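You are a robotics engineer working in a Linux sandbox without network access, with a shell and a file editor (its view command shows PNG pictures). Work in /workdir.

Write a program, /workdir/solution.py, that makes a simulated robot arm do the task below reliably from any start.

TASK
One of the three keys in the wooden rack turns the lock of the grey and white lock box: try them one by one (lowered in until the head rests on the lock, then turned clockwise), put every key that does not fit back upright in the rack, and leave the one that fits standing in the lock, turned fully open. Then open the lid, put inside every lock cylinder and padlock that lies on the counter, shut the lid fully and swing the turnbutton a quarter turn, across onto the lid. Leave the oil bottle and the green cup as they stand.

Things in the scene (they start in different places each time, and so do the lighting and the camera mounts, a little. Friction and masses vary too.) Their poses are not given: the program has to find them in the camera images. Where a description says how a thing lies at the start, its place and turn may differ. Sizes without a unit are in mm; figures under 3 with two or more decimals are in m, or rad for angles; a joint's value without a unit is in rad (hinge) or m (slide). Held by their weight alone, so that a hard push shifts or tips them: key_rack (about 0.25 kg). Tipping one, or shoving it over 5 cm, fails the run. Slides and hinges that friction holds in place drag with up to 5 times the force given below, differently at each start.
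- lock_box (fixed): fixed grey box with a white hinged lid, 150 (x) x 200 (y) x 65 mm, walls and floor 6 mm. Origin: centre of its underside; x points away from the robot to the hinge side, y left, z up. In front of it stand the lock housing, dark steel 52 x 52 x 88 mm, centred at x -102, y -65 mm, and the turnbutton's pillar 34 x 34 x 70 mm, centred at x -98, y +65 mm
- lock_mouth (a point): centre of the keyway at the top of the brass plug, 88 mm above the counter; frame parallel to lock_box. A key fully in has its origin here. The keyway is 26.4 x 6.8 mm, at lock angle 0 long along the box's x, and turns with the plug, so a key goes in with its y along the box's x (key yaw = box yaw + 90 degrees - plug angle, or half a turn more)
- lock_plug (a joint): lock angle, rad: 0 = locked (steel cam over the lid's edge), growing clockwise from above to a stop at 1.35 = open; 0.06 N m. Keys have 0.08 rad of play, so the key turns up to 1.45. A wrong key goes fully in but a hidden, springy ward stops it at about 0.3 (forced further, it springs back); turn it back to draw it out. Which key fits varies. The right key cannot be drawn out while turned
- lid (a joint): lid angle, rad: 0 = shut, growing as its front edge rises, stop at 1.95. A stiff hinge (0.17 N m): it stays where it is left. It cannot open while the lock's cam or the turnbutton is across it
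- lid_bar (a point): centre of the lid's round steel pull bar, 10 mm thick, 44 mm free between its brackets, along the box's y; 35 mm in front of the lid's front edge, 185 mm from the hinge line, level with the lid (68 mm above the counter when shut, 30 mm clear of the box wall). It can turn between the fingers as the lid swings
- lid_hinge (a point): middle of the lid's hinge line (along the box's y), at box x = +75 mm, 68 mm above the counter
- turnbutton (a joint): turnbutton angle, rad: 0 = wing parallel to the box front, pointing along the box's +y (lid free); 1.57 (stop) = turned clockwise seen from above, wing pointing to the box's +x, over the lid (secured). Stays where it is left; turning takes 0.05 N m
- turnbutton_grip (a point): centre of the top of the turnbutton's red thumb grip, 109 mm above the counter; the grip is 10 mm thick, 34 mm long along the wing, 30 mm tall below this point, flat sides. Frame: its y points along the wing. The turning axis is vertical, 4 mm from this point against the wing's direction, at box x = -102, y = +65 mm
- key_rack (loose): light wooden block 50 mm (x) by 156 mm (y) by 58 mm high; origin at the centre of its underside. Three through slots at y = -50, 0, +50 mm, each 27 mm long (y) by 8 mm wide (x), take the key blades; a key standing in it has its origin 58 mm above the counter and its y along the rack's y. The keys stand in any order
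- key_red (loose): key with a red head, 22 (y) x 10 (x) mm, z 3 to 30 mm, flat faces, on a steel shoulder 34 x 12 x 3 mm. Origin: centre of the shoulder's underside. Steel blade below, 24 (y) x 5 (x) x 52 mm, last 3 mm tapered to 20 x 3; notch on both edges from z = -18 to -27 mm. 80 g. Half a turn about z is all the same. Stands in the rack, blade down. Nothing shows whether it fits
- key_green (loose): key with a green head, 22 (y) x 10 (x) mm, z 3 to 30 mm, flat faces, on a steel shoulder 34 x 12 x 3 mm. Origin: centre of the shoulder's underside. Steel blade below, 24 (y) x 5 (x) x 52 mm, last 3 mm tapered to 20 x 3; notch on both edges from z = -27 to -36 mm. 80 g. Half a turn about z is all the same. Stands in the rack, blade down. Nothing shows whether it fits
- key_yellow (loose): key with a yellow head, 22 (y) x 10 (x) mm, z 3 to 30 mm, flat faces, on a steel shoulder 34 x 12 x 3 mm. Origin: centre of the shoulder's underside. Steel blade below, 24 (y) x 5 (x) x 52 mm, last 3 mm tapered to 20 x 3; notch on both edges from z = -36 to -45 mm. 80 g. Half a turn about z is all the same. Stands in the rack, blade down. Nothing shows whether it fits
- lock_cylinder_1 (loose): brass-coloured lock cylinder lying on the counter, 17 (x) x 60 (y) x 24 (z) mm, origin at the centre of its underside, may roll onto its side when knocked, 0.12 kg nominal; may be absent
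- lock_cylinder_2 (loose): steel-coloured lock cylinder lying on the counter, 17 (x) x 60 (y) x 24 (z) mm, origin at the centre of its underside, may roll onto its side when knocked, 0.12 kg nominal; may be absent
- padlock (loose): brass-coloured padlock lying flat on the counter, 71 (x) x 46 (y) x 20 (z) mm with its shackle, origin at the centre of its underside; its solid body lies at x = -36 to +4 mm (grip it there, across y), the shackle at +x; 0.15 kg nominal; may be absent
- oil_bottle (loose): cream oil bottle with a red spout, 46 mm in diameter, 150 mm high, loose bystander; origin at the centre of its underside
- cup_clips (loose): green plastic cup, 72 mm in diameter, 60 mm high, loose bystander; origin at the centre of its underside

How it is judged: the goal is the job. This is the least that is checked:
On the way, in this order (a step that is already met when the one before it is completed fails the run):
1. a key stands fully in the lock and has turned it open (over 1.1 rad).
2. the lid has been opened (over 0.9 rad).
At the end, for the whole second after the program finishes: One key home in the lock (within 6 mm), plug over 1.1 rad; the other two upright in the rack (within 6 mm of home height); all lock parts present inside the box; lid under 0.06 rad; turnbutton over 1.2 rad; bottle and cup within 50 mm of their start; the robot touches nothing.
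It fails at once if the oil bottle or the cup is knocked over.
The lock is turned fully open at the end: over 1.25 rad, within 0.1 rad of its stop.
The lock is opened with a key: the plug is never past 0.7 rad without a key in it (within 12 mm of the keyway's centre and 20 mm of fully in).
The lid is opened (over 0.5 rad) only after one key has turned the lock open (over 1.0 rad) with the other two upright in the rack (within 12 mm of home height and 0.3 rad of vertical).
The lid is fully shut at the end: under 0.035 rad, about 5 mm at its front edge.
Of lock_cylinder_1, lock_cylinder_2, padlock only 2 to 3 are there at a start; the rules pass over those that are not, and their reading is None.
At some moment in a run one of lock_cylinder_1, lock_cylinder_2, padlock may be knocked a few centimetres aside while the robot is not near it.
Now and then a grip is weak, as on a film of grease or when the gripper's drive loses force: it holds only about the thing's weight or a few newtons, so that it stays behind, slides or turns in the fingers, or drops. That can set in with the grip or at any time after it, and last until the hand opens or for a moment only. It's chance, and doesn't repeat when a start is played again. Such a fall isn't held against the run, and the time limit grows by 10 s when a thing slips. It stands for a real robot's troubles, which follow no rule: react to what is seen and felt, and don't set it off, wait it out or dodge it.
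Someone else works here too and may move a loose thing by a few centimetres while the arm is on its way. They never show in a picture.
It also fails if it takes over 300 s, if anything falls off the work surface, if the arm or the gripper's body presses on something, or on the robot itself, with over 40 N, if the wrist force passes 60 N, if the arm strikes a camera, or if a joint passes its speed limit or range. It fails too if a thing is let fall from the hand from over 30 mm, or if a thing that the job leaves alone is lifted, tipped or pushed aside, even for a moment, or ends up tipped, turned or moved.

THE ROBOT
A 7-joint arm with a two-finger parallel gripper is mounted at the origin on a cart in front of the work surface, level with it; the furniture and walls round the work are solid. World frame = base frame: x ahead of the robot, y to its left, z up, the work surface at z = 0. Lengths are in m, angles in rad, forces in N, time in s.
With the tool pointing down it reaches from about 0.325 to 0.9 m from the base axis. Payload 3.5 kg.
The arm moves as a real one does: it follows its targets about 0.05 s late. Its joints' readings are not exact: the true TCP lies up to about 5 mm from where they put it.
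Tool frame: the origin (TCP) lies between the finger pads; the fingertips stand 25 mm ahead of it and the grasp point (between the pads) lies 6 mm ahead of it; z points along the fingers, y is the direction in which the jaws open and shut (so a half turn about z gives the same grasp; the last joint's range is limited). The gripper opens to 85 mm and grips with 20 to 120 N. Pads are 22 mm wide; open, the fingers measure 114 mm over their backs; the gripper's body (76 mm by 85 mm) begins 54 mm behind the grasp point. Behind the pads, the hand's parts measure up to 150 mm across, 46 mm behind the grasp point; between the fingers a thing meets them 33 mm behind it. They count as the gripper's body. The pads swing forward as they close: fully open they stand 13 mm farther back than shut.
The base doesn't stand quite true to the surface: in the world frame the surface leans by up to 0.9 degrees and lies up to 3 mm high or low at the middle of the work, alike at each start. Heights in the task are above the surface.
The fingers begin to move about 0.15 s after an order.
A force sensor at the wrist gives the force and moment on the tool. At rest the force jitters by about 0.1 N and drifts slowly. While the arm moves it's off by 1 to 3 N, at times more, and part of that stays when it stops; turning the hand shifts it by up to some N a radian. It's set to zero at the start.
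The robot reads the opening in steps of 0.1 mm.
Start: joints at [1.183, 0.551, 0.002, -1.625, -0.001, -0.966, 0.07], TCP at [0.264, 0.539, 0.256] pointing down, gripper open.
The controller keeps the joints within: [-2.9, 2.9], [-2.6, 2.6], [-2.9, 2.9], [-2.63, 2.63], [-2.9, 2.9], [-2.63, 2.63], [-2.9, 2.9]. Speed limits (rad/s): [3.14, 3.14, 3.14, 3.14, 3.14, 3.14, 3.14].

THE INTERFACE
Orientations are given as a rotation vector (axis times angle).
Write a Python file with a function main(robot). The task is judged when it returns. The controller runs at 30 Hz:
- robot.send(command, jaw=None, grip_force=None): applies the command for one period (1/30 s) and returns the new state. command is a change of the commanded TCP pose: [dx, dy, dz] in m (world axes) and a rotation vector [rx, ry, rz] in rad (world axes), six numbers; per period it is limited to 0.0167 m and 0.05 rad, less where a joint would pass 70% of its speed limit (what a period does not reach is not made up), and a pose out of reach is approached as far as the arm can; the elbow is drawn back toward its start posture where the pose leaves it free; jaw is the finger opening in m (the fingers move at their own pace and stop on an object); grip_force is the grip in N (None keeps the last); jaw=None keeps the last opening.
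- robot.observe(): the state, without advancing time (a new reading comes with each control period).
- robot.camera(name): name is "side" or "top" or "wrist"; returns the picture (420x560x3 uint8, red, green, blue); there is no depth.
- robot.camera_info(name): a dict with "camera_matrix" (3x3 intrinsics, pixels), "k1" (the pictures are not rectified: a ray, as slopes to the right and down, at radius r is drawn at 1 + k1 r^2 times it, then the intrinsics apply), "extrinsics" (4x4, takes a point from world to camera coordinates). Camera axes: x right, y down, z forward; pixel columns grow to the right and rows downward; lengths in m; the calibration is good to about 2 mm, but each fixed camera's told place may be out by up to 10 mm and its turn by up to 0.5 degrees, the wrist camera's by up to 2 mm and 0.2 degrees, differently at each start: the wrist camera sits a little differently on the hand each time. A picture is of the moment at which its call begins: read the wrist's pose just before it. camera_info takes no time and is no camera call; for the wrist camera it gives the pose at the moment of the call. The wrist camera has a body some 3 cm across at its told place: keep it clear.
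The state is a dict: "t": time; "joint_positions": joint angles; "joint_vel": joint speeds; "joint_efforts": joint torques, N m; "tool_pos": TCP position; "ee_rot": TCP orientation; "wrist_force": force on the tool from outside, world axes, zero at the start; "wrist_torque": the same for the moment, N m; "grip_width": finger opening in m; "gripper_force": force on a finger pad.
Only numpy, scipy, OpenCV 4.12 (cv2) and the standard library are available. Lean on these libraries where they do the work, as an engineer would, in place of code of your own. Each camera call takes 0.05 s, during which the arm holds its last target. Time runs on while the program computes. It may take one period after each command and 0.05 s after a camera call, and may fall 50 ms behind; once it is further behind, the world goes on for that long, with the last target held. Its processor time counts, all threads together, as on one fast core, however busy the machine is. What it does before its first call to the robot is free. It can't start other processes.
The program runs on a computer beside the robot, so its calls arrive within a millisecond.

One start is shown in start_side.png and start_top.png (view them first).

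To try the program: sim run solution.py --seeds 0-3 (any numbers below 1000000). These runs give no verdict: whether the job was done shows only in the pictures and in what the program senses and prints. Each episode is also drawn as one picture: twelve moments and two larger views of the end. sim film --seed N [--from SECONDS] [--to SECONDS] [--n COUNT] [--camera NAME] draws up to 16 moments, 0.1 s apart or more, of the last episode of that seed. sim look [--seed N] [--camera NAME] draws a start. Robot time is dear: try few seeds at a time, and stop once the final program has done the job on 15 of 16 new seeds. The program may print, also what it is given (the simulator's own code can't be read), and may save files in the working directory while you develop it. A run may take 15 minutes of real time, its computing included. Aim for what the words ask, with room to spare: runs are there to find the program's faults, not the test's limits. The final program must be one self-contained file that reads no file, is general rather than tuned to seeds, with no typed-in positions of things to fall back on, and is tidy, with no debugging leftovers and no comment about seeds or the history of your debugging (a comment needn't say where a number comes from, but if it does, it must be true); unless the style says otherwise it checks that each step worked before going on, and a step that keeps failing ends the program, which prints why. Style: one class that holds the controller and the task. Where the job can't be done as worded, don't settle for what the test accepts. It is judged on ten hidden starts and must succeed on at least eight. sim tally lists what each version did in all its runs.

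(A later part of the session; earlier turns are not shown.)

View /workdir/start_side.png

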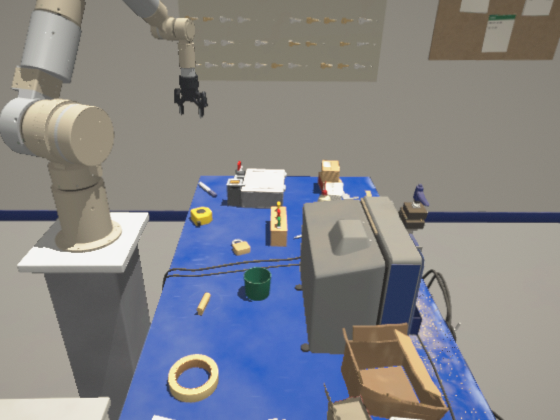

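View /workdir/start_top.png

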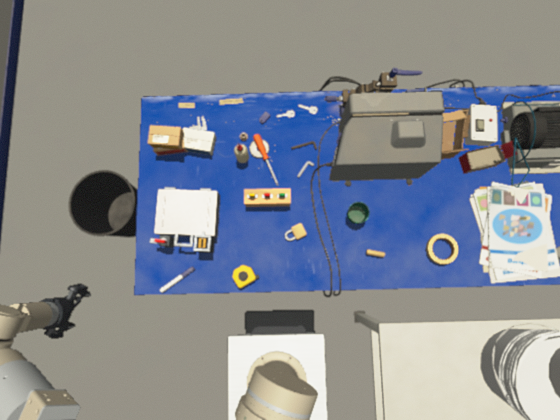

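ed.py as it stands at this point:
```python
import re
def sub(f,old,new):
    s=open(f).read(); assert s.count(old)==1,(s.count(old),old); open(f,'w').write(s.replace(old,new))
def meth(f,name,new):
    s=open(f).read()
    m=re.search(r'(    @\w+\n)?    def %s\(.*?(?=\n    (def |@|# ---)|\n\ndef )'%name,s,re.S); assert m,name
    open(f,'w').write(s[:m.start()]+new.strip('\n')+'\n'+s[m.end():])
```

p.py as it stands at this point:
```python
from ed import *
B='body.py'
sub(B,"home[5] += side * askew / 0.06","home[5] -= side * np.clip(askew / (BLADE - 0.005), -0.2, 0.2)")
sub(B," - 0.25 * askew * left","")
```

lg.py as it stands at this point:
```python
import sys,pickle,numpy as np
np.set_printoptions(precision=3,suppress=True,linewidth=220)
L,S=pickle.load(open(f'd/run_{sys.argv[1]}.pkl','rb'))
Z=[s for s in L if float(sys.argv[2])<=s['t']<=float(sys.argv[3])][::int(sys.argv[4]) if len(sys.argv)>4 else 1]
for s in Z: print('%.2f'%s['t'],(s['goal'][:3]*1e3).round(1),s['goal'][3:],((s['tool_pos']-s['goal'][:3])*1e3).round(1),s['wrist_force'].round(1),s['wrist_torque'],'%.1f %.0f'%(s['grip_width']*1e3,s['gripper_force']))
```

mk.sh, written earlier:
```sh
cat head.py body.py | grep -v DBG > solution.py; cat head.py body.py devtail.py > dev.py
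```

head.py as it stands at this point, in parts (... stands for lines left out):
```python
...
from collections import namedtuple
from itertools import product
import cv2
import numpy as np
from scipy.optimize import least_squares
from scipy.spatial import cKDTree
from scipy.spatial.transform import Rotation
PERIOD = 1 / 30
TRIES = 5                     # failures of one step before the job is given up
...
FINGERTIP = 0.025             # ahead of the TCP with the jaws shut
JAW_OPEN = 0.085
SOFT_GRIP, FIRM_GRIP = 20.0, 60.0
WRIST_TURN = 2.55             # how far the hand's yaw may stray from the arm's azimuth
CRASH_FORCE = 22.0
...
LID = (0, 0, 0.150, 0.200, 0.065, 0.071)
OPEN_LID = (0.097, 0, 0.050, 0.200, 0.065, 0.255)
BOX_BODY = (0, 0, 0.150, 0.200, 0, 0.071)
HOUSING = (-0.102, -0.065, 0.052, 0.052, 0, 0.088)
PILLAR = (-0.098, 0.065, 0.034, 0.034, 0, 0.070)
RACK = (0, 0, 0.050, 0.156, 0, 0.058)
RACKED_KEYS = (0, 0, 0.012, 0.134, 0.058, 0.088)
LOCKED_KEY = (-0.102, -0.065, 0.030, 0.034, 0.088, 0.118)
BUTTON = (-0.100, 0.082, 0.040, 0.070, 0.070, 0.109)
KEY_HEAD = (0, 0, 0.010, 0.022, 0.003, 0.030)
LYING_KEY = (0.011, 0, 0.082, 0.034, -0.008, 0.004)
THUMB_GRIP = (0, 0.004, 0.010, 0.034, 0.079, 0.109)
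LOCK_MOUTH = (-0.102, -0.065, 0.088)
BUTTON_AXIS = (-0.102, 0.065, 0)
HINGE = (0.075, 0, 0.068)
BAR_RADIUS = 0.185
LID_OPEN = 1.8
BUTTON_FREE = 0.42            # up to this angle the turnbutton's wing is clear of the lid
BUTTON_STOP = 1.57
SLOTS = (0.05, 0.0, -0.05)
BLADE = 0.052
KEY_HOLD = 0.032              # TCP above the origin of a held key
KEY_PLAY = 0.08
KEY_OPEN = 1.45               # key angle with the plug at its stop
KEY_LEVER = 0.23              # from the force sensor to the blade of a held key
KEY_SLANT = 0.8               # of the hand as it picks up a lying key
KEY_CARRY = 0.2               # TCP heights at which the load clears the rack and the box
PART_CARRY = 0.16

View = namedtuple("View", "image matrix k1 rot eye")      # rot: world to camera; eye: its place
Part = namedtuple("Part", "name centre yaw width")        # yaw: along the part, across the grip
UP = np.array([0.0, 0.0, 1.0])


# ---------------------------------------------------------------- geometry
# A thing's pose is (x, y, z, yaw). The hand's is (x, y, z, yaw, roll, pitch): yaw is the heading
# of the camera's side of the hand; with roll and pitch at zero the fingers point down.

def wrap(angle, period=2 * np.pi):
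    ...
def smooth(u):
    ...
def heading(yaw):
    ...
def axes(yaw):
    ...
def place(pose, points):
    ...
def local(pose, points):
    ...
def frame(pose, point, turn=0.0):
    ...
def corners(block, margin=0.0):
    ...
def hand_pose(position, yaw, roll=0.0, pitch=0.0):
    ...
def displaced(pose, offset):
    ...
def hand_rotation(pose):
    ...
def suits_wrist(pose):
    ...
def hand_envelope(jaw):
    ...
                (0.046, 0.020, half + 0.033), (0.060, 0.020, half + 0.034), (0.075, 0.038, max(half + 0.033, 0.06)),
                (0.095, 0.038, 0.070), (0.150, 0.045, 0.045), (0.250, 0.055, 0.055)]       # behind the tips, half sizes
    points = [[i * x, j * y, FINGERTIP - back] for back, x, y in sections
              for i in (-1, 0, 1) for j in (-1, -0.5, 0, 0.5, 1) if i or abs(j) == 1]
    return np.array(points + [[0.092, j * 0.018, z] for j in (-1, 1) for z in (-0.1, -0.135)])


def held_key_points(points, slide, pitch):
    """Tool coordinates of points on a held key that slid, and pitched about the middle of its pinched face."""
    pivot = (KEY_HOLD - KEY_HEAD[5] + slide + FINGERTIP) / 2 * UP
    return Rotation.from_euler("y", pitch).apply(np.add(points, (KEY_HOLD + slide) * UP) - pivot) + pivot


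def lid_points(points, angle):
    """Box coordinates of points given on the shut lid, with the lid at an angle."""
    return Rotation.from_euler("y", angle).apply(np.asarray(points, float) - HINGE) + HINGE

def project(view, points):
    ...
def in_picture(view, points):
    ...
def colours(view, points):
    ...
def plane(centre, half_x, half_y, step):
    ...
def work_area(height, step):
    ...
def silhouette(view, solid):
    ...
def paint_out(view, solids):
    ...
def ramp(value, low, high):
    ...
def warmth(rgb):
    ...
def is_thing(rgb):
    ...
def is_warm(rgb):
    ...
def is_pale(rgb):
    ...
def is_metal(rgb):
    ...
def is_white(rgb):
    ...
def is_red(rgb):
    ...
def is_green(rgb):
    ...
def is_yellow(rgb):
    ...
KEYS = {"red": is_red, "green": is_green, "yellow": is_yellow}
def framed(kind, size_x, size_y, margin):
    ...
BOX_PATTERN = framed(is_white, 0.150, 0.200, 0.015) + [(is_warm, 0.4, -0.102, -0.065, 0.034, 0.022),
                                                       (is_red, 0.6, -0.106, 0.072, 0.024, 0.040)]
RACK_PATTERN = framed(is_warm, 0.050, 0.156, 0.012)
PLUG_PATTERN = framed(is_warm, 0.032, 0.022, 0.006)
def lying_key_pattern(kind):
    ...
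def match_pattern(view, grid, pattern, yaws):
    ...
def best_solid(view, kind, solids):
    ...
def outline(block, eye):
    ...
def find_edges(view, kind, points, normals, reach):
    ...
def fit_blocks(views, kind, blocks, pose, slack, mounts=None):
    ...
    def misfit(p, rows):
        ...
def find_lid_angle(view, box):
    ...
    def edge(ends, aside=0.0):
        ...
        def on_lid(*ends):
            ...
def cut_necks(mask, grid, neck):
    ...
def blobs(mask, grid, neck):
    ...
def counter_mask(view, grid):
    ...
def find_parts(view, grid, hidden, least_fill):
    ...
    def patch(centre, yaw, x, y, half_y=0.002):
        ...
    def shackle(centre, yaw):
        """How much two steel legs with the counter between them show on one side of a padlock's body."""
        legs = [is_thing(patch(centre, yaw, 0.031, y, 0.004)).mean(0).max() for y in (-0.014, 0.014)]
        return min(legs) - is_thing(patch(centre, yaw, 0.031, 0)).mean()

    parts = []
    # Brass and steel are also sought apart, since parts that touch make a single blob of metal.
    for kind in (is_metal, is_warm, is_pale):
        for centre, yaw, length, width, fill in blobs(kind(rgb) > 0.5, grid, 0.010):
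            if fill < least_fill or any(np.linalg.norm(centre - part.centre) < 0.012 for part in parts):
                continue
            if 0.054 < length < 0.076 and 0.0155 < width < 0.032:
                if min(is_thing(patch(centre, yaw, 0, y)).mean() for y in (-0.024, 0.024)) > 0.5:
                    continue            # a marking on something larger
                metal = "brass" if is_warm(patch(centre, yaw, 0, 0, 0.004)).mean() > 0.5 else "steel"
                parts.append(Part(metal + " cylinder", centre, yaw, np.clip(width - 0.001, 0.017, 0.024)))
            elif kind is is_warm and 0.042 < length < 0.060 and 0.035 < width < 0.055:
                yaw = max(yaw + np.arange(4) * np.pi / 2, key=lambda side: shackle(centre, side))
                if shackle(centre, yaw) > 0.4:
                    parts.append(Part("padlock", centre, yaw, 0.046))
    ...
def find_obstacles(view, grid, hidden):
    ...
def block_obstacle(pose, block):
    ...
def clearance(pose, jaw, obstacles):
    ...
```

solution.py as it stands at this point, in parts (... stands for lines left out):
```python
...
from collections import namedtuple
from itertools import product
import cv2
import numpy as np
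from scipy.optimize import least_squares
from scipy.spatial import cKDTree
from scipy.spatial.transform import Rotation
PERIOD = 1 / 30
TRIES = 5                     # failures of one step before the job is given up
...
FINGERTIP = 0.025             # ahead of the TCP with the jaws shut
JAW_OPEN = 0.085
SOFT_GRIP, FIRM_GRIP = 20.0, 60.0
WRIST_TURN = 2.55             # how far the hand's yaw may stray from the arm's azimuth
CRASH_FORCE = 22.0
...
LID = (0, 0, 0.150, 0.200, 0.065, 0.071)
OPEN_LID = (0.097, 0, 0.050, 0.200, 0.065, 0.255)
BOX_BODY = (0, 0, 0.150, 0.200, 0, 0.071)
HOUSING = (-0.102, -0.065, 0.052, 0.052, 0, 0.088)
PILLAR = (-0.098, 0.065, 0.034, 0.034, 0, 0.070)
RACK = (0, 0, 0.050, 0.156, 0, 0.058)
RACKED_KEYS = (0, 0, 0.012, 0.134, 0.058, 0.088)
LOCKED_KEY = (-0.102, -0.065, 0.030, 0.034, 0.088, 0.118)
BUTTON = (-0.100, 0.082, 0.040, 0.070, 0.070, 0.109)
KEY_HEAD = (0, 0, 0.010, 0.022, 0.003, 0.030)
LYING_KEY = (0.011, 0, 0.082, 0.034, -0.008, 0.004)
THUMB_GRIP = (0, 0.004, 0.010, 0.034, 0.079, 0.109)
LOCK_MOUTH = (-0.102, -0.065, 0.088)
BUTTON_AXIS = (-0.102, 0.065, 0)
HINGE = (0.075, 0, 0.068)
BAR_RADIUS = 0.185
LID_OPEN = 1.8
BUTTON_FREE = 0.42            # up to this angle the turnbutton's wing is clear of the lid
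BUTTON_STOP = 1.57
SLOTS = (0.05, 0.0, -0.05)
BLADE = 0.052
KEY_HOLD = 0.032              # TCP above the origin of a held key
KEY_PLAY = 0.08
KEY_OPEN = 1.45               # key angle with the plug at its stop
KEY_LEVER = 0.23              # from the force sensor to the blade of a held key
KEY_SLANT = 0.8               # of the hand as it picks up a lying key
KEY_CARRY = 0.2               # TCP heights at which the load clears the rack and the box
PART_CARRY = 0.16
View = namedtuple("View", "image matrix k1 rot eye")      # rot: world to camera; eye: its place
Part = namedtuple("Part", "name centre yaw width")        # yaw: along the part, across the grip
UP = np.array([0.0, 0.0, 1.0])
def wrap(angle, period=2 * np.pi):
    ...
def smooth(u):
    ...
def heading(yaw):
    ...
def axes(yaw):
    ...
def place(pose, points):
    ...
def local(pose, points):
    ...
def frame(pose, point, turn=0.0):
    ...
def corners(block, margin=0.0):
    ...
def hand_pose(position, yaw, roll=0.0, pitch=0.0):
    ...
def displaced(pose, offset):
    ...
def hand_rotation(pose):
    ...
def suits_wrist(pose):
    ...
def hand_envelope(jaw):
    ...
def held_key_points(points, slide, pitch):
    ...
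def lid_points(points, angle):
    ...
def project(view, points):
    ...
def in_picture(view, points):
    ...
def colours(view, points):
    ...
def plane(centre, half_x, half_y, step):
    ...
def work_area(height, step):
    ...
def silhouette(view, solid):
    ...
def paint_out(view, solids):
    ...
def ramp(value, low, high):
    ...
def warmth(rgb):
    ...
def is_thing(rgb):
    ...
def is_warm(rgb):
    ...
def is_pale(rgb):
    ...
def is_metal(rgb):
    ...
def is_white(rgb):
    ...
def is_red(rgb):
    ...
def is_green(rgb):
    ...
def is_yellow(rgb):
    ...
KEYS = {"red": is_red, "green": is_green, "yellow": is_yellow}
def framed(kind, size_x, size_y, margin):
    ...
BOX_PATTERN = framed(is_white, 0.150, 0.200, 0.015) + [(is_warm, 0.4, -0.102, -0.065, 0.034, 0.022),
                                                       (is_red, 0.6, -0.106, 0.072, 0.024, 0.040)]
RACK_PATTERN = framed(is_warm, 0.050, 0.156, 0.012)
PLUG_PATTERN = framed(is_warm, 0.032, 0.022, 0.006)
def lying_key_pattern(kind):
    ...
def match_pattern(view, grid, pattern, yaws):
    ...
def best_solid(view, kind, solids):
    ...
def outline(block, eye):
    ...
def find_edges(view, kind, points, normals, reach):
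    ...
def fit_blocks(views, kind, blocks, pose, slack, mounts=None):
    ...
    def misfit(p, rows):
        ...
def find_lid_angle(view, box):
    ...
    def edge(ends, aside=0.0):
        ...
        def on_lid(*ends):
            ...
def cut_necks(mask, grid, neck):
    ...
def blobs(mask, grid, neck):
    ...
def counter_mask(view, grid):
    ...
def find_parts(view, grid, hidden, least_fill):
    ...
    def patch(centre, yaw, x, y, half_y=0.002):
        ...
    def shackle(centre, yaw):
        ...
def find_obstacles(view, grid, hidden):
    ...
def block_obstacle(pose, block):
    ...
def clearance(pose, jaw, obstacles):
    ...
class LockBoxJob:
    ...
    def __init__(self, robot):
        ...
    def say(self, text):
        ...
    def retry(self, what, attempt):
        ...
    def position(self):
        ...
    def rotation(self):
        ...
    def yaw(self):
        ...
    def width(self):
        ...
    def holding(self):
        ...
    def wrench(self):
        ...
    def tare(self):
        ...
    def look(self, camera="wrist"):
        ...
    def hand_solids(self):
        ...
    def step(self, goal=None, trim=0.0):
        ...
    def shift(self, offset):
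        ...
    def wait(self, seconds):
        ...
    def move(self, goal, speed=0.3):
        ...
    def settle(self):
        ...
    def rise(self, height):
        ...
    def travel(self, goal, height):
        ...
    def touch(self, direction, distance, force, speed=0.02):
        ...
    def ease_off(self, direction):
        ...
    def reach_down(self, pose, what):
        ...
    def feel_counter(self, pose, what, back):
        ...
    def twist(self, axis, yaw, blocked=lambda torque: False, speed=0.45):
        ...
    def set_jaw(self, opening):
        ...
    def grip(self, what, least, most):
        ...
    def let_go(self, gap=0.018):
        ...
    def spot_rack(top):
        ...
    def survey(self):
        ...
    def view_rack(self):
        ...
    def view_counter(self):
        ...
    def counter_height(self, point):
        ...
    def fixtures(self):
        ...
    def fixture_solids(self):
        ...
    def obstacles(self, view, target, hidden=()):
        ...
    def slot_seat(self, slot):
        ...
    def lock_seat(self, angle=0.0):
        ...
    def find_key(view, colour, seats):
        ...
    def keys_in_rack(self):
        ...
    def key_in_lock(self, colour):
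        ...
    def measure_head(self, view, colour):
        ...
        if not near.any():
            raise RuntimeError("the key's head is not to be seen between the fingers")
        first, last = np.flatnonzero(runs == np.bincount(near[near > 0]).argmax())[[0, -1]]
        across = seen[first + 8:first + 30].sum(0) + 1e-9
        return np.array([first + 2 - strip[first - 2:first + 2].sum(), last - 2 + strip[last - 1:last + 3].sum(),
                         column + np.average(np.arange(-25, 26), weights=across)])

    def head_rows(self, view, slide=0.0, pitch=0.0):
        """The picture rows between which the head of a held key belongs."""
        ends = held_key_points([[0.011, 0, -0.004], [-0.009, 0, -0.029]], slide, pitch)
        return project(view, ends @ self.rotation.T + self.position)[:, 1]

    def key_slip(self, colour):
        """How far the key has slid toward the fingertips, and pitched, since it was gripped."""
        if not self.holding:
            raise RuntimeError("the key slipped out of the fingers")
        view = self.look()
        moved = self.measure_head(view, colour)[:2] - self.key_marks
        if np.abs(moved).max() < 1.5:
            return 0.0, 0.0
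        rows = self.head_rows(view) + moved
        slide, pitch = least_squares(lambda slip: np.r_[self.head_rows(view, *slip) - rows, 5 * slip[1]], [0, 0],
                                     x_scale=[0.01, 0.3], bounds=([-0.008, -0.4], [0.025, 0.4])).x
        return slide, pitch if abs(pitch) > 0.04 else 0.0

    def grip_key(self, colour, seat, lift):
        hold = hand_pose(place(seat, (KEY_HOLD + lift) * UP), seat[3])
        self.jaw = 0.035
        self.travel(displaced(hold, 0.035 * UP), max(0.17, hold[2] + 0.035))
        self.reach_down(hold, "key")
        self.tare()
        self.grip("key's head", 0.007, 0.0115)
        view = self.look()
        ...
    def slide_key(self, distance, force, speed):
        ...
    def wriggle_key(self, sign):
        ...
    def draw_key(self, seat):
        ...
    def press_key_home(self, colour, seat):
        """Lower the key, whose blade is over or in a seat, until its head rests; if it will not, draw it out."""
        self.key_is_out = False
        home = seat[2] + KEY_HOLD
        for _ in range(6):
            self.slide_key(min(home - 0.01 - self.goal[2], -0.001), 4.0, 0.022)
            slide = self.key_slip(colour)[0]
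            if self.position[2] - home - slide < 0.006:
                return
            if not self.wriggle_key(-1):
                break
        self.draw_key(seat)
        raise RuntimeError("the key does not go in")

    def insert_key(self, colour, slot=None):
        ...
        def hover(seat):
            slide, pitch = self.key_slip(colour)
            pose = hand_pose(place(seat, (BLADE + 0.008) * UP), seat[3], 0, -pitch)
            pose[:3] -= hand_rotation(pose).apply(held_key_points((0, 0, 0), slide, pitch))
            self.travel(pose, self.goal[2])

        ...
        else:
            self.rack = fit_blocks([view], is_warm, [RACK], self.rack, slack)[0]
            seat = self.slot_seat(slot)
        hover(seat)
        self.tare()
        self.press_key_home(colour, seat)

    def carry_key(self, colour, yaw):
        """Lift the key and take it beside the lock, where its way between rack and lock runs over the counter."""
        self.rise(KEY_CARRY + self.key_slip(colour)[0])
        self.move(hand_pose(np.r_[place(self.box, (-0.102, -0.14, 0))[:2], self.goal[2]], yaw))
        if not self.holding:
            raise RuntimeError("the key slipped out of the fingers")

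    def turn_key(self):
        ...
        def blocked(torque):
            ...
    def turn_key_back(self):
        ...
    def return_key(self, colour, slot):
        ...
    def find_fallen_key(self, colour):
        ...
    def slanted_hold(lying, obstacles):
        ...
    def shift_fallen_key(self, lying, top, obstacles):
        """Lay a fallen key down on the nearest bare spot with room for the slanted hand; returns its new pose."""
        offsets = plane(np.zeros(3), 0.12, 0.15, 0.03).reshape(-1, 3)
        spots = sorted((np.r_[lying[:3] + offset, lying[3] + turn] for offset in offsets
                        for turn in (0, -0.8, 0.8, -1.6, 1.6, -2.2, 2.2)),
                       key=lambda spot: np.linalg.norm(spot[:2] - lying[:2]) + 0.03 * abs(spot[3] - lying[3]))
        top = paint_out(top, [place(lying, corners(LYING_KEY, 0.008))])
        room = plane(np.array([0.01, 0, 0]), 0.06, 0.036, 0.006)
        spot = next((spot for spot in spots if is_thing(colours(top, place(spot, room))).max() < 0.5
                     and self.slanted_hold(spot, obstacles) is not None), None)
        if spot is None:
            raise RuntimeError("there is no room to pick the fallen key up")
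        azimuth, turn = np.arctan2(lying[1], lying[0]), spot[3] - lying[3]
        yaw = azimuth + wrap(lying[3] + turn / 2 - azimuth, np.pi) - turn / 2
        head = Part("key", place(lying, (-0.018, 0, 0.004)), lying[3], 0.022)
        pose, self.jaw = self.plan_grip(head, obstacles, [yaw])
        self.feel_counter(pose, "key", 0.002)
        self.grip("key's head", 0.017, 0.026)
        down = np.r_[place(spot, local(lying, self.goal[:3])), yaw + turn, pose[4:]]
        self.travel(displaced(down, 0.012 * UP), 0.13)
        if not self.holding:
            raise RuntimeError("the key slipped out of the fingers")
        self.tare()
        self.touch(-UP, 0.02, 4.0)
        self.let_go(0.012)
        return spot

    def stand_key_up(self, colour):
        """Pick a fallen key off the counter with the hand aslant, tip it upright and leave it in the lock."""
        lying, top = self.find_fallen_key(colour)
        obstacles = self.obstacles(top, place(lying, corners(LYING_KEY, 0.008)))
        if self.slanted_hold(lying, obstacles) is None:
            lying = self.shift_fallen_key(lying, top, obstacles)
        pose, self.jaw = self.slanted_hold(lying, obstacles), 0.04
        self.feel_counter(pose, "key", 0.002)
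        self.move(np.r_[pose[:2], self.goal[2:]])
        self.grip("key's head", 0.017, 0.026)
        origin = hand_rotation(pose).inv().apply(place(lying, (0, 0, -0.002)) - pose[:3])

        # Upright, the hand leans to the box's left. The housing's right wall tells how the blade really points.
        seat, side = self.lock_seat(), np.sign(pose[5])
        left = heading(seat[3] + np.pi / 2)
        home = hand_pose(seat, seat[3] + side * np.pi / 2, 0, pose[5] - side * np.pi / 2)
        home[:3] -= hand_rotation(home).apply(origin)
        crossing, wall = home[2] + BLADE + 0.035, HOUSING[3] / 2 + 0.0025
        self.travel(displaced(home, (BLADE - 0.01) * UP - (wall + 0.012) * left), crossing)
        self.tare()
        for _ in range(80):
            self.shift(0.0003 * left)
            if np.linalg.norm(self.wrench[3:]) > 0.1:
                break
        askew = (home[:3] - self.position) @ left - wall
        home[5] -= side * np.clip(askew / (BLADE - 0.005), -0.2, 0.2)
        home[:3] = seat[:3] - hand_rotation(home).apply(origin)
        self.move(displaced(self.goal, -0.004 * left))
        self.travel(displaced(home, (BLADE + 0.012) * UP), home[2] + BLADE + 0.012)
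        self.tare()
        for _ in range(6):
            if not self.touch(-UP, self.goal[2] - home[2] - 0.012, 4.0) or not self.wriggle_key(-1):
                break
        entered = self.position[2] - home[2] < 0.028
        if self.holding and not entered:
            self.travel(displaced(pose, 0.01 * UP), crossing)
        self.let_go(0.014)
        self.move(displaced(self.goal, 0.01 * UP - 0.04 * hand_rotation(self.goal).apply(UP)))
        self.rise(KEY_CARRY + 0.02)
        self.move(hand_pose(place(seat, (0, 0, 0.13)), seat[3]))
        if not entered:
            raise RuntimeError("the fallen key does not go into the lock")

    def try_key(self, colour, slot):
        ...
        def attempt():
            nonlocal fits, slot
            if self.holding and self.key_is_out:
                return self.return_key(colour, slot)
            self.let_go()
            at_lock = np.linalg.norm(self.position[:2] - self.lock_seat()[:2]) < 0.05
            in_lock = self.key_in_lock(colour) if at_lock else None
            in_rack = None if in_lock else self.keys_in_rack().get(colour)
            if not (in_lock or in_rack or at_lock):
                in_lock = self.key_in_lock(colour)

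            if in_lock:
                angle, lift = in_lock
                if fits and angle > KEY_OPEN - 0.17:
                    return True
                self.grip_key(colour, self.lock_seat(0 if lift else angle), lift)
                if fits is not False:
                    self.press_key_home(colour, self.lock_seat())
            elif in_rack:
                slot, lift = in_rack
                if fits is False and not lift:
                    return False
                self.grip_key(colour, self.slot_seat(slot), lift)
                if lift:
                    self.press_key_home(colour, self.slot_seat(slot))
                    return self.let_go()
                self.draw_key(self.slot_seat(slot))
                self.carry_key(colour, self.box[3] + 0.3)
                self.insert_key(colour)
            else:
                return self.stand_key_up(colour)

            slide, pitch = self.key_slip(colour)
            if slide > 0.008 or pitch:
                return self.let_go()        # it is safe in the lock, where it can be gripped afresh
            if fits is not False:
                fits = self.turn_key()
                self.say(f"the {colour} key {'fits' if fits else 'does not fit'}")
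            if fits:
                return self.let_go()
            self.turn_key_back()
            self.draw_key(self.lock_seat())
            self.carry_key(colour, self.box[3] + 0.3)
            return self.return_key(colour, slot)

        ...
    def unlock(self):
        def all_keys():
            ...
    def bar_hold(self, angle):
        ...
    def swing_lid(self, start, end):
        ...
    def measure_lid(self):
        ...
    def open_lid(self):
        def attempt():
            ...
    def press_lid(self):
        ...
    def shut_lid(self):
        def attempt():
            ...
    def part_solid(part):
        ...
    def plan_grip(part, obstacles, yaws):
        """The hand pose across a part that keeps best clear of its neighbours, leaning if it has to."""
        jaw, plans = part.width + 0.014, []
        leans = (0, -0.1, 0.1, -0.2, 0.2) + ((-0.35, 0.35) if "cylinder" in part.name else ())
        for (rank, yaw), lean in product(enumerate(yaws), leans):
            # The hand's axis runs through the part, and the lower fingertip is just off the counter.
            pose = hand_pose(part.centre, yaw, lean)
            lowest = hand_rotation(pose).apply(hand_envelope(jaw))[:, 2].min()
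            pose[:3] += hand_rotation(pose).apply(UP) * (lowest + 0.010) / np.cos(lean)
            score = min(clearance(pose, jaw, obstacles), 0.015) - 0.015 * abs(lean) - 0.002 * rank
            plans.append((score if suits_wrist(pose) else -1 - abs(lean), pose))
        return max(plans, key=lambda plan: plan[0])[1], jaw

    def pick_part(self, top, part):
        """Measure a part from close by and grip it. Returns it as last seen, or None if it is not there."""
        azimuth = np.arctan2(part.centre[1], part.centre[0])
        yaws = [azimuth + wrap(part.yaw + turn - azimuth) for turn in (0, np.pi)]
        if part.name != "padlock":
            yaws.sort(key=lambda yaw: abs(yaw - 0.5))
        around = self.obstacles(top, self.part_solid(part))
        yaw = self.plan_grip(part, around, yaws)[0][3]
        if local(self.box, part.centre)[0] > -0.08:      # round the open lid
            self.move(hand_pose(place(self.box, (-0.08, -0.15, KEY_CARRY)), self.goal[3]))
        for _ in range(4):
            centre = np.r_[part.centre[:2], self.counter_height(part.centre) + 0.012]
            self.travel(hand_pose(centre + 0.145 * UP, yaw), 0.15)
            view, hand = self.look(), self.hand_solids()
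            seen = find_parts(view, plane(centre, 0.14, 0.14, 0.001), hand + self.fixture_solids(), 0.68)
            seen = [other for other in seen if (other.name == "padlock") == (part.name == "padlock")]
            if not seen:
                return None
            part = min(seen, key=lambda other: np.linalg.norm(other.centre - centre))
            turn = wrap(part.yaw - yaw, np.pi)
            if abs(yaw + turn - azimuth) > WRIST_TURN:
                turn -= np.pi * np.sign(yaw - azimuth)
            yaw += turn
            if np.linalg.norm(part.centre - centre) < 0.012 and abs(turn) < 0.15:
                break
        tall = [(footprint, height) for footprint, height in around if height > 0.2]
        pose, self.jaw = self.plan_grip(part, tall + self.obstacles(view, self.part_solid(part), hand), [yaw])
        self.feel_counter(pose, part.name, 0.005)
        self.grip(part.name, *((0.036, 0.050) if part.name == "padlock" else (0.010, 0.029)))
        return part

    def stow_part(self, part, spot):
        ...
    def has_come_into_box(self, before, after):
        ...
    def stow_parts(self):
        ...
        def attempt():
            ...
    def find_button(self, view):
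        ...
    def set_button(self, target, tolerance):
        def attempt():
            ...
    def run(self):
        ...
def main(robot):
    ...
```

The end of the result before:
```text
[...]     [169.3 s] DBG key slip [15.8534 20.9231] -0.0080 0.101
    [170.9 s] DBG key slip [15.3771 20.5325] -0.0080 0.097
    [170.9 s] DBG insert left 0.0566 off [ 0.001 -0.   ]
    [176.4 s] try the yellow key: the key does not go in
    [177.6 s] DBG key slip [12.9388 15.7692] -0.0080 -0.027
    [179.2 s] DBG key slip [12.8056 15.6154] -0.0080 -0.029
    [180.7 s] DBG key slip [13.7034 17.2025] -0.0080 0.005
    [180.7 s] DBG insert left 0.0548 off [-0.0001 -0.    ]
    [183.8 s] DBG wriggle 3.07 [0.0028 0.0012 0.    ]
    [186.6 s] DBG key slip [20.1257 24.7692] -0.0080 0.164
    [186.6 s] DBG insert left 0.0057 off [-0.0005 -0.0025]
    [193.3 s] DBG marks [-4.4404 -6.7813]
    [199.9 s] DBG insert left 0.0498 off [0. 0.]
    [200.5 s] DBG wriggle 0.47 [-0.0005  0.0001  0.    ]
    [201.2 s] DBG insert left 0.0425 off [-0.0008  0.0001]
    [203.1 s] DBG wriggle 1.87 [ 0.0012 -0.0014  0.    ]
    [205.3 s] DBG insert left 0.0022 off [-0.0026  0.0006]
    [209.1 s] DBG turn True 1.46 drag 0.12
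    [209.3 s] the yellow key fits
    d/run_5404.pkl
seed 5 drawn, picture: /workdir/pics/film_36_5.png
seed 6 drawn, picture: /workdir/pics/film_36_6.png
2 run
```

```bash
cd /workdir; cat > p.py <<'E'
from ed import *
H='head.py';B='body.py'
sub(H,'''def held_key_points(points, slide, pitch):
    """Tool coordinates of points on a held key that slid, and pitched about the middle of its pinched face."""
    pivot = (KEY_HOLD - KEY_HEAD[5] + slide + FINGERTIP) / 2 * UP
    return Rotation.from_euler("y", pitch).apply(np.add(points, (KEY_HOLD + slide) * UP) - pivot) + pivot
''','''def held_key_points(points, slip):
    """Tool coordinates of points on a held key; it pitches about the middle of its pinched face."""
    pivot = (KEY_HOLD - KEY_HEAD[5] + slip.slide + FINGERTIP) / 2 * UP
    unturned = np.add(points, (slip.shift, 0, KEY_HOLD + slip.slide))
    return Rotation.from_euler("y", slip.pitch).apply(unturned - pivot) + pivot
''')
sub(H,'''Part = namedtuple("Part", "name centre yaw width")        # yaw: along the part, across the grip
''','''Part = namedtuple("Part", "name centre yaw width height")     # yaw: along the part, across the grip
Slip = namedtuple("Slip", "slide shift pitch")      # of a held key: toward the fingertips, toward the camera, turned
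NO_SLIP = Slip(0.0, 0.0, 0.0)
''')
sub(H,'''                parts.append(Part(metal + " cylinder", centre, yaw, np.clip(width - 0.001, 0.017, 0.024)))''','''                size = (0.024, 0.017) if width > 0.022 else (0.017, 0.024)      # on its side or upright
                parts.append(Part(metal + " cylinder", centre, yaw, *size))''')
sub(H,'Part("padlock", centre, yaw, 0.046)','Part("padlock", centre, yaw, 0.046, 0.020)')
sub(H,'KEY_PLAY = 0.08\n','KEY_AIM = 0.001               # keys go in this far off-centre, away from the cam, on whose root they catch\nKEY_PLAY = 0.08\n')
sub(B,'lying[3], 0.022)','lying[3], 0.022, 0.010)')
sub(B,'''        leans = (0, -0.1, 0.1, -0.2, 0.2) + ((-0.35, 0.35) if "cylinder" in part.name else ())
''','''        leans = np.linspace(-1, 1, 7) * 0.58 * part.height / (jaw + 0.009)      # the upper finger must reach the part
''')
sub(B,'part.name, 0.005)','part.name, 0.004)')
sub(B,'def head_rows(self, view, slide=0.0, pitch=0.0):','def head_rows(self, view, slip=NO_SLIP):')
sub(B,'-0.029]], slide, pitch)','-0.029]], slip)')
meth(B,'key_slip','''
    def key_slip(self, colour):
        """How the key has moved in the fingers since it was gripped."""
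        if not self.holding:
            raise RuntimeError("the key slipped out of the fingers")
        view = self.look()
        moved = self.measure_head(view, colour)[:2] - self.key_marks
        if np.abs(moved).max() < 1.5:
            return NO_SLIP
        # Two rows cannot fix three motions. Sliding is the likeliest, until the shoulder meets the fingertips.
        rows = self.head_rows(view) + moved
        fit = least_squares(lambda slip: np.r_[self.head_rows(view, Slip(*slip)) - rows, slip * (20, 400, 12)], NO_SLIP,
                            x_scale=(0.01, 0.01, 0.3), bounds=((-0.005, -0.01, -0.4), (0.025, 0.01, 0.4)))
        self.say(f"DBG key slip {moved} {fit.x}")
        return Slip(*fit.x[:2], fit.x[2] if abs(fit.x[2]) > 0.04 else 0.0)
''')
sub(B,'''        for _ in range(6):
            self.slide_key(min(home - 0.01 - self.goal[2], -0.001), 4.0, 0.022)
            slide = self.key_slip(colour)[0]
            self.say(f"DBG insert left {self.position[2] - home - slide:.4f} off {local(seat, self.goal[:3])[:2]}")
            if self.position[2] - home - slide < 0.006:
                return
            if not self.wriggle_key(-1):
                break
''','''        hops = [-0.0012, 0.0024]
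        for _ in range(7):
            self.slide_key(min(home - 0.012 - self.goal[2], -0.001), 4.0, 0.022)
            left = self.position[2] - home - self.key_slip(colour).slide
            self.say(f"DBG insert left {left:.4f} off {local(seat, self.goal[:3])[:2]}")
            if left < 0.006:
                return
            if hops and left < BLADE - 0.006:       # the tip is in, so an edge of the blade has caught
                self.rise(self.goal[2] + 0.002)
                self.move(displaced(self.goal, hops.pop(0) * heading(seat[3])))
            elif not self.wriggle_key(-1):
                break
''')
sub(B,'''            slide, pitch = self.key_slip(colour)
            pose = hand_pose(place(seat, (BLADE + 0.008) * UP), seat[3], 0, -pitch)
            pose[:3] -= hand_rotation(pose).apply(held_key_points((0, 0, 0), slide, pitch))
''','''            slip, aim = self.key_slip(colour), -KEY_AIM if slot is None else 0
            pose = hand_pose(place(seat, (aim, 0, BLADE + 0.008)), seat[3], 0, -slip.pitch)
            pose[:3] -= hand_rotation(pose).apply(held_key_points((0, 0, 0), slip))
''')
sub(B,'self.key_slip(colour)[0])','self.key_slip(colour).slide)')
sub(B,'''            slide, pitch = self.key_slip(colour)
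            if slide > 0.008 or pitch:
                return''','''            slip = self.key_slip(colour)
            if abs(slip.slide) > 0.003 or abs(slip.shift) > 0.0015 or slip.pitch:
                return''')
sub(B,'''    def carry_key(self, colour, yaw):''','''    def carry_key(self, colour):''')
sub(B,'self.goal[2]], yaw))','self.goal[2]], self.box[3] + 0.3))')
s=open(B).read().replace('self.carry_key(colour, self.box[3] + 0.3)','self.carry_key(colour)'); open(B,'w').write(s)
E
python3 p.py; sh mk.sh; sed -i 's/colour,yaw)/colour)/' h6.py; sim run dev.py --seeds 5-8 | grep -v 'DBG find.* 0.0 0.[0678]'
```

```text
seed 5: ran (126.15 s, 0.85 s of it while the program computed)
  peaks (forces smoothed over 0.04 s; joint_speed as a share of its limit): {'wrist_N': 19.04, 'joint_speed': 0.5}; upsets: ['lock_cylinder_2 knocked at 68.1 s']
  printed:
    [  8.2 s] DBG button -0.04 0.83
    [  8.2 s] the box stands at x 0.554, y 0.280, turned -0.09 rad
    [  8.2 s] DBG z -0.0057 offset [-0.0007  0.0004] share 0.53 top [-0.0048  0.0029 -0.0057]
    [ 17.9 s] DBG marks [-0.4866 -2.5791]
    [ 19.6 s] try the green key: the key slipped out of the fingers
    [ 25.9 s] DBG marks [-0.419  -2.7435]
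    [ 32.5 s] DBG insert left 0.0498 off [-0.001  0.   ]
    [ 33.1 s] DBG wriggle 0.50 [-0.0005  0.      0.    ]
    [ 35.6 s] DBG insert left 0.0027 off [-0.      0.0001]
    [ 39.5 s] DBG turn True 1.47 drag 0.15
    [ 39.6 s] the green key fits
    [ 56.4 s] DBG lid 1.800 0.71
    [ 56.4 s] the lid is open
    DBG plan (np.float64(0.013951063829787233), array([ 0.466 , -0.3788,  0.0289,  1.8158, -0.0699,  0.    ]))
    [ 62.1 s] DBG Part(name='brass cylinder', centre=array([ 0.4734, -0.3795,  0.0171]), yaw=np.float64(-1.3258177307567967), width=0.017, height=0.024)
    DBG plan (np.float64(0.015), array([ 0.4734, -0.3795,  0.0321,  1.8158,  0.    ,  0.    ]))
    [ 65.9 s] DBG short -0.0053
    [ 74.0 s] DBG set down 0.0073 0.014872
    [ 76.9 s] DBG change 0.0014479999999999999
    [ 76.9 s] the brass cylinder is in the box
    DBG plan (np.float64(0.012902127659574467), array([ 0.5638, -0.4747,  0.0307,  0.4636, -0.1399,  0.    ]))
    [ 81.1 s] DBG Part(name='steel cylinder', centre=array([ 0.5716, -0.4767,  0.0187]), yaw=np.float64(0.463647557351198), width=0.017, height=0.024)
    DBG plan (np.float64(0.011196924205714689), array([ 0.5695, -0.4725,  0.0386,  0.4636, -0.232 ,  0.    ]))
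    [ 85.9 s] DBG short -0.0069
    [ 93.6 s] DBG set down 0.0140 0.014729
    [ 96.6 s] DBG change 0.001152
    [ 96.6 s] the steel cylinder is in the box
    [112.6 s] DBG lid gap 0.0025
    [113.1 s] the lid is shut
    [114.6 s] DBG button 0.00 0.86
    [124.7 s] DBG button 1.60 0.87
    [124.7 s] the turnbutton is across the lid: the job is done
    d/run_5540.pkl
seed 6: ran (197.53 s, 1.02 s of it while the program computed)
  peaks (forces smoothed over 0.04 s; joint_speed as a share of its limit): {'wrist_N': 20.81, 'joint_speed': 0.5}; upsets: ['lock_cylinder_1 knocked at 21.8 s']
  printed:
    [  8.6 s] DBG button 0.12 0.84
    [  8.6 s] the box stands at x 0.540, y 0.234, turned -0.05 rad
    [  8.6 s] DBG z -0.0032 offset [0.0009 0.0005] share 0.54 top [-0.0041  0.0051 -0.0032]
    [ 18.0 s] DBG marks [-0.8348 -2.7551]
    [ 26.9 s] DBG insert left 0.0023 off [-0.0006  0.    ]
    [ 27.8 s] DBG turn True 0.31 drag 0.12
    [ 27.8 s] the green key does not fit
    [ 39.4 s] DBG insert left 0.0017 off [-0. -0.]
    [ 46.7 s] DBG marks [-0.9585 -3.0743]
    [ 55.7 s] DBG insert left 0.0024 off [-0.001 -0.   ]
    [ 56.7 s] DBG turn True 0.31 drag 0.11
    [ 56.7 s] the red key does not fit
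    [ 68.0 s] DBG insert left 0.0026 off [-0. -0.]
    [ 75.5 s] DBG marks [-0.9337 -3.0102]
    [ 77.2 s] DBG key slip [ -5.4964 -10.    ] [ 0.007  -0.0002 -0.0093]
    [ 79.3 s] DBG key slip [-5.0754 -9.3077] [ 0.0065 -0.0002 -0.0094]
    [ 80.8 s] DBG key slip [-5.0694 -9.3466] [ 0.0065 -0.0002 -0.0099]
    [ 84.6 s] DBG key slip [-4.9288 -9.3008] [ 0.0066 -0.0003 -0.012 ]
    [ 84.6 s] DBG insert left 0.0020 off [-0.0006  0.    ]
    [ 84.7 s] DBG key slip [-4.855 -9.338] [ 0.0067 -0.0003 -0.0138]
    [ 90.8 s] DBG marks [3.5474 2.8407]
    [ 91.1 s] DBG insert left 0.0005 off [-0.      0.0005]
    [ 94.8 s] DBG turn True 1.47 drag 0.13
    [ 95.0 s] the yellow key fits
    [111.5 s] DBG lid 1.800 0.80
    [111.5 s] the lid is open
    DBG plan (np.float64(0.015), array([ 0.41  , -0.386 ,  0.027 ,  1.5708,  0.    ,  0.    ]))
    [116.8 s] DBG Part(name='padlock', centre=array([ 0.4103, -0.3807,  0.0195]), yaw=np.float64(1.661456189255592), width=0.046, height=0.02)
    DBG plan (np.float64(0.015), array([ 0.4103, -0.3807,  0.0345,  1.6615,  0.    ,  0.    ]))
    [121.0 s] DBG short -0.0127
    [129.6 s] DBG set down 0.0013 0.044759
    [132.6 s] DBG change 0.002976
    [132.6 s] the padlock is in the box
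    DBG plan (np.float64(0.015), array([0.4923, 0.0071, 0.027 , 1.8925, 0.    , 0.    ]))
    [135.8 s] DBG Part(name='steel cylinder', centre=array([0.4932, 0.0049, 0.0132]), yaw=np.float64(-1.2679114207527131), width=0.017, height=0.024)
    DBG plan (np.float64(0.015), array([0.4932, 0.0049, 0.0282, 1.8737, 0.    , 0.    ]))
    [139.7 s] DBG short -0.0042
    [146.7 s] DBG set down 0.0050 0.014872
    [149.4 s] DBG change 0.001452
    [149.4 s] the steel cylinder is in the box
    DBG plan (np.float64(0.009438048728156288), array([ 0.5149, -0.3251,  0.0323, -0.6001,  0.2098,  0.    ]))
    [153.1 s] DBG Part(name='brass cylinder', centre=array([ 0.5154, -0.3172,  0.0184]), yaw=np.float64(-0.6055446418142005), width=0.017, height=0.024)
    DBG plan (np.float64(0.003994925329634704), array([ 0.5109, -0.3237,  0.0403, -0.6055,  0.348 ,  0.    ]))
    [157.5 s] DBG short -0.0079
    [166.0 s] DBG set down 0.0137 0.014729
    [168.9 s] DBG change 0.001784
    [168.9 s] the brass cylinder is in the box
    [184.8 s] DBG lid gap 0.0004
    [185.4 s] the lid is shut
    [186.6 s] DBG button 0.20 0.85
    [196.0 s] DBG button 1.54 0.86
    [196.0 s] the turnbutton is across the lid: the job is done
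    d/run_5404.pkl
seed 7: ran (192.53 s, 1.05 s of it while the program computed)
  peaks (forces smoothed over 0.04 s; joint_speed as a share of its limit): {'wrist_N': 27.18, 'joint_speed': 0.5}; upsets: ['lock_cylinder_2 knocked at 33.3 s']
  printed:
    [  8.4 s] DBG button 0.10 0.78
    [  8.4 s] the box stands at x 0.569, y 0.317, turned -0.11 rad
    [  8.4 s] DBG z -0.0045 offset [0.001  0.0014] share 0.55 top [-0.0063  0.0006 -0.0045]
    [ 18.1 s] DBG marks [-1.4733 -3.7475]
    [ 27.0 s] DBG insert left 0.0024 off [-0.0009  0.    ]
    [ 27.9 s] DBG turn True 0.31 drag 0.22
    [ 27.9 s] the green key does not fit
    [ 39.6 s] DBG insert left 0.0015 off [0. 0.]
    [ 47.1 s] DBG marks [-1.5141 -3.421 ]
    [ 55.9 s] DBG insert left 0.0022 off [-0.001   0.0001]
    [ 56.9 s] DBG turn True 0.31 drag 0.23
    [ 56.9 s] the red key does not fit
    [ 68.0 s] DBG insert left 0.0015 off [0. 0.]
    [ 75.8 s] DBG marks [-2.012  -4.4235]
    [ 84.7 s] DBG insert left 0.0017 off [-0.0012  0.    ]
    [ 88.6 s] DBG turn True 1.47 drag 0.22
    [ 88.7 s] the yellow key fits
    [105.7 s] DBG lid 1.800 0.80
    [105.7 s] the lid is open
    DBG plan (np.float64(0.015), array([ 0.4371, -0.0915,  0.027 ,  1.0304,  0.    ,  0.    ]))
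    [110.4 s] DBG Part(name='padlock', centre=array([ 0.4372, -0.09  ,  0.0136]), yaw=np.float64(1.0251412510485616), width=0.046, height=0.02)
    DBG plan (np.float64(0.015), array([ 0.4372, -0.09  ,  0.0286,  1.0251,  0.    ,  0.    ]))
    [114.2 s] DBG short -0.0086
    [122.2 s] DBG set down 0.0020 0.044759
    [125.1 s] DBG change 0.0033
    [125.1 s] the padlock is in the box
    DBG plan (np.float64(0.015), array([ 0.375 , -0.378 ,  0.027 ,  0.7854,  0.    ,  0.    ]))
    [129.0 s] DBG Part(name='steel cylinder', centre=array([ 0.375 , -0.3745,  0.0178]), yaw=np.float64(0.7853981633974483), width=0.017, height=0.024)
    DBG plan (np.float64(0.015), array([ 0.375 , -0.3745,  0.0328,  0.7854,  0.    ,  0.    ]))
    [132.7 s] DBG short -0.0068
    [141.3 s] DBG set down 0.0059 0.014872
    [144.2 s] DBG change 0.001472
    [144.2 s] the steel cylinder is in the box
    DBG plan (np.float64(0.015), array([ 0.5184, -0.3831,  0.027 ,  1.8314,  0.    ,  0.    ]))
    [148.2 s] DBG Part(name='brass cylinder', centre=array([ 0.5174, -0.3791,  0.0179]), yaw=np.float64(-1.2953702094880841), width=0.017, height=0.024)
    DBG plan (np.float64(0.015), array([ 0.5174, -0.3791,  0.0329,  1.8462,  0.    ,  0.    ]))
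    [152.0 s] DBG short -0.0058
    [160.0 s] DBG set down 0.0070 0.014872
    [162.9 s] DBG change 0.001508
    [162.9 s] the brass cylinder is in the box
    [178.7 s] DBG lid gap 0.0009
    [179.2 s] the lid is shut
    [181.4 s] DBG button 0.10 0.85
    [191.1 s] DBG button 1.56 0.87
    [191.1 s] the turnbutton is across the lid: the job is done
    d/run_5686.pkl
seed 8: ran (152.52 s, 0.36 s of it while the program computed)
  peaks (forces smoothed over 0.04 s; joint_speed as a share of its limit): {'wrist_N': 15.83, 'joint_speed': 0.45}; upsets: ['padlock knocked at 20.1 s']
  printed:
    [  8.7 s] DBG button -0.04 0.80
    [  8.7 s] the box stands at x 0.559, y 0.220, turned 0.11 rad
    [  8.7 s] DBG z -0.0040 offset [0.0012 0.0014] share 0.48 top [-0.007   0.0058 -0.004 ]
    [ 18.1 s] DBG marks [-0.8532 -3.0313]
    [ 26.8 s] DBG insert left 0.0025 off [-0.0003 -0.0001]
    [ 27.8 s] DBG turn True 0.31 drag 0.08
    [ 27.8 s] the green key does not fit
    [ 39.7 s] DBG insert left 0.0002 off [0. 0.]
    [ 47.4 s] DBG marks [-0.6339 -2.797 ]
    [ 49.1 s] try the yellow key: the key slipped out of the fingers
    [ 56.2 s] DBG marks [ 0.0647 -1.9713]
    [ 61.4 s] DBG key slip [ 0.1498 36.3846] [-0.005  -0.0061  0.2499]
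    [ 63.2 s] DBG insert left 0.0515 off [0.0078 0.    ]
    [ 68.6 s] try the yellow key: the key does not go in
    [ 77.2 s] DBG insert left 0.0004 off [ 0. -0.]
    [ 83.8 s] DBG marks [-0.8693 -3.1246]
    [ 89.0 s] DBG key slip [ 0.159  37.5385] [-0.005  -0.0064  0.2471]
    [ 90.8 s] DBG insert left 0.0521 off [0.0081 0.    ]
    [ 96.1 s] try the yellow key: the key does not go in
    [104.6 s] DBG insert left 0.0010 off [-0.  0.]
    [111.2 s] DBG marks [-1.6209 -3.9775]
    [116.5 s] DBG key slip [ 0.2063 38.3846] [-0.005  -0.0066  0.2449]
    [118.2 s] DBG insert left 0.0523 off [0.0083 0.    ]
    [123.6 s] try the yellow key: the key does not go in
    [132.1 s] DBG insert left 0.0014 off [-0. -0.]
    [138.7 s] DBG marks [-1.6356 -3.9666]
    [143.9 s] DBG key slip [ 0.2333 38.3846] [-0.005  -0.0066  0.2448]
    [145.7 s] DBG insert left 0.0522 off [0.0083 0.    ]
    [151.1 s] try the yellow key: the key does not go in
    [151.1 s] stopped: could not try the yellow key: the key does not go in
    d/run_5594.pkl
seed 5 drawn, picture: /workdir/pics/film_40_5.png
seed 6 drawn, picture: /workdir/pics/film_40_6.png
seed 7 drawn, picture: /workdir/pics/film_40_7.png
seed 8 drawn, picture: /workdir/pics/film_40_8.png
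4 run
```

```bash
cd /workdir; python3 lg.py 5540 17.6 19.5 4;echo; python3 lg.py 5594 47.2 49 4; echo; python3 lg.py 5404 75.3 77.2 4
```

```text
17.61 [565.5  73.1  88.9] [1.55 0.   0.  ] [-0.4 -0.  -0.3] [-0.6 -0.4  0.3] [-0.004  0.011  0.005] 9.9 5
17.74 [565.5  73.1  88.9] [1.55 0.   0.  ] [-0.4 -0.  -0.3] [-0.7 -0.3 -0.3] [0.003 0.023 0.002] 10.0 2
17.88 [565.5  73.1  88.9] [1.55 0.   0.  ] [-0.4 -0.  -0.3] [-0.7 -0.4 -0.2] [-0.007  0.024  0.004] 10.0 2
18.06 [565.7  73.1  93.5] [1.55 0.   0.  ] [-1.2 -0.2 -3.3] [-0.1 -0.2 -0.3] [-0.025 -0.032  0.013] 10.0 1
18.19 [565.7  73.1  98.2] [1.55 0.   0.  ] [-0.5 -0.1 -2. ] [-0.9 -0.2  0.6] [-0.015  0.083  0.005] 10.0 1
18.32 [565.7  73.1 102.9] [1.55 0.   0.  ] [-0.4 -0.1 -1.7] [-1.3  0.1 -0.2] [-0.009  0.066 -0.001] 10.0 2
18.46 [565.7  73.1 107.5] [1.55 0.   0.  ] [-0.4 -0.1 -1.7] [-0.2 -0.4 -0.1] [-0.003  0.068  0.001] 9.9 2
18.59 [565.7  73.2 112.2] [1.55 0.   0.  ] [-0.4 -0.1 -1.7] [-0.1 -0.3 -0.6] [-0.016  0.071 -0.002] 9.9 2
18.73 [565.7  73.2 116.9] [1.55 0.   0.  ] [-0.3 -0.1 -1.7] [-0.6 -0.6 -0. ] [-0.02   0.039  0.005] 0.4 0
18.86 [565.7  73.2 121.5] [1.55 0.   0.  ] [-0.4 -0.1 -1.7] [-1.   0.1 -0.1] [-0.019  0.038  0.002] 0.0 0
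18.99 [565.7  73.2 126.2] [1.55 0.   0.  ] [-0.4 -0.1 -1.7] [-0.7 -0.1 -0.6] [-0.024  0.048  0.001] 0.0 0
19.12 [565.7  73.2 130.9] [1.55 0.   0.  ] [-0.4 -0.1 -1.7] [-0.5 -0.4 -0.6] [-0.018  0.047  0.005] 0.0 0
19.26 [565.7  73.2 135.5] [1.55 0.   0.  ] [-0.4 -0.1 -1.7] [-0.1 -0.8  0.1] [-0.018  0.054  0.001] 0.0 0
19.39 [565.7  73.2 140.2] [1.55 0.   0.  ] [-0.4 -0.1 -1.7] [-0.7 -0.6  0.1] [-0.016  0.028  0.004] 0.0 0

47.22 [622.7   5.8  90.5] [1.731 0.    0.   ] [0.4 0.1 0.5] [ 2.1 -0.5  0.7] [0.034 0.017 0.04 ] 9.9 5
47.35 [622.7   5.8  90.5] [1.731 0.    0.   ] [0.4 0.  0.4] [ 2.1 -0.1  0.5] [0.024 0.019 0.037] 9.9 5
47.53 [622.8   5.8  92.8] [1.731 0.    0.   ] [-0.  0. -2.] [ 2.4 -0.7 -0.9] [ 0.015 -0.034  0.036] 9.9 5
47.67 [622.8   5.8  97.5] [1.731 0.    0.   ] [-0.3 -0.  -2.3] [ 2.7 -0.6 -0.3] [0.007 0.025 0.035] 9.9 5
47.80 [622.8   5.8 102.1] [1.731 0.    0.   ] [ 0.3 -0.  -1.2] [ 1.8 -0.8 -0.2] [0.012 0.03  0.033] 9.9 4
47.93 [622.8   5.8 106.8] [1.731 0.    0.   ] [ 0.2  0.1 -1.2] [ 2.3  0.  -0.6] [0.013 0.005 0.03 ] 9.9 5
48.07 [622.8   5.8 111.5] [1.731 0.    0.   ] [ 0.2  0.  -1.2] [ 1.8 -0.8 -0.6] [0.009 0.006 0.037] 9.7 5
48.20 [622.8   5.8 116.1] [1.731 0.    0.   ] [ 0.2 -0.  -1.2] [ 1.4 -0.7  0. ] [0.013 0.005 0.035] 2.6 0
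48.33 [622.8   5.8 120.8] [1.731 0.    0.   ] [ 0.2 -0.  -1.2] [ 1.5 -0.5  0.1] [0.009 0.016 0.034] 0.0 0
48.47 [622.8   5.8 125.5] [1.731 0.    0.   ] [ 0.2 -0.  -1.2] [ 2.  -0.1  0.2] [0.012 0.009 0.038] 0.0 0
48.60 [622.8   5.8 130.1] [1.731 0.    0.   ] [ 0.2 -0.1 -1.2] [ 2.  -0.5  0.1] [0.014 0.009 0.033] 0.0 0
48.73 [622.8   5.8 134.8] [1.731 0.    0.   ] [ 0.1 -0.1 -1.2] [ 2.  -0.7  0.2] [0.017 0.01  0.034] 0.0 0
48.87 [622.8   5.8 139.5] [1.731 0.    0.   ] [ 0.1 -0.1 -1.2] [ 1.8 -0.6 -0.1] [0.007 0.017 0.033] 0.0 0
49.00 [622.8   5.8 144.1] [1.731 0.    0.   ] [ 0.1 -0.2 -1.1] [ 2.2 -1.  -0.3] [0.005 0.019 0.038] 0.0 0

75.31 [609.  -30.8  91. ] [1.593 0.    0.   ] [0.5 0.  0.5] [-1.3  0.4  1.1] [ 0.06   0.051 -0.023] 9.7 10
75.44 [609.  -30.8  91. ] [1.593 0.    0.   ] [0.5 0.  0.4] [-1.2  0.6  0.8] [ 0.05   0.004 -0.022] 9.7 10
75.62 [609.1 -30.8  93.3] [1.593 0.    0.   ] [-0.1  0.  -2. ] [-1.1 -0.1 -0.8] [ 0.016  0.008 -0.019] 9.7 10
75.76 [609.1 -30.8  98. ] [1.593 0.    0.   ] [-0.5  0.  -2.4] [-1.7  0.3 -1.7] [ 0.025  0.066 -0.019] 9.7 9
75.89 [609.1 -30.8 102.6] [1.593 0.    0.   ] [ 0.1 -0.  -1.3] [-0.7  1.4 -0.6] [ 0.025  0.053 -0.009] 8.3 63
76.03 [609.1 -30.8 107.3] [1.593 0.    0.   ] [ 0.1  0.  -1.2] [-1.4  0.7 -1.2] [ 0.023  0.05  -0.016] 8.3 63
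76.16 [609.1 -30.8 112. ] [1.593 0.    0.   ] [ 0.1  0.  -1.3] [-1.3  0.3 -0.8] [ 0.023  0.053 -0.017] 8.3 63
76.29 [609.1 -30.8 116.6] [1.593 0.    0.   ] [ 0.1  0.  -1.2] [-1.6 -0.2 -1.1] [ 0.018  0.051 -0.02 ] 8.3 63
76.42 [609.1 -30.8 121.3] [1.593 0.    0.   ] [ 0.2  0.  -1.2] [-0.9  0.8 -0.9] [ 0.02   0.055 -0.014] 8.3 63
76.56 [609.1 -30.8 126. ] [1.593 0.    0.   ] [ 0.2  0.  -1.2] [-1.3  0.5 -1.1] [ 0.016  0.049 -0.017] 8.3 63
76.69 [609.1 -30.8 130.6] [1.593 0.    0.   ] [ 0.2  0.  -1.2] [-2.   0.7 -0.6] [ 0.023  0.057 -0.01 ] 8.3 63
76.83 [609.1 -30.8 135.3] [1.593 0.    0.   ] [ 0.1  0.  -1.2] [-0.5  0.1 -1.4] [ 0.02   0.05  -0.021] 8.3 63
76.96 [609.1 -30.8 140. ] [1.593 0.    0.   ] [ 0.1  0.  -1.2] [-1.2  0.  -0.6] [ 0.014  0.051 -0.021] 8.3 63
77.09 [609.1 -30.8 144.6] [1.593 0.    0.   ] [ 0.1  0.  -1.2] [-0.9  0.7 -0.6] [ 0.021  0.045 -0.013] 8.3 63
```

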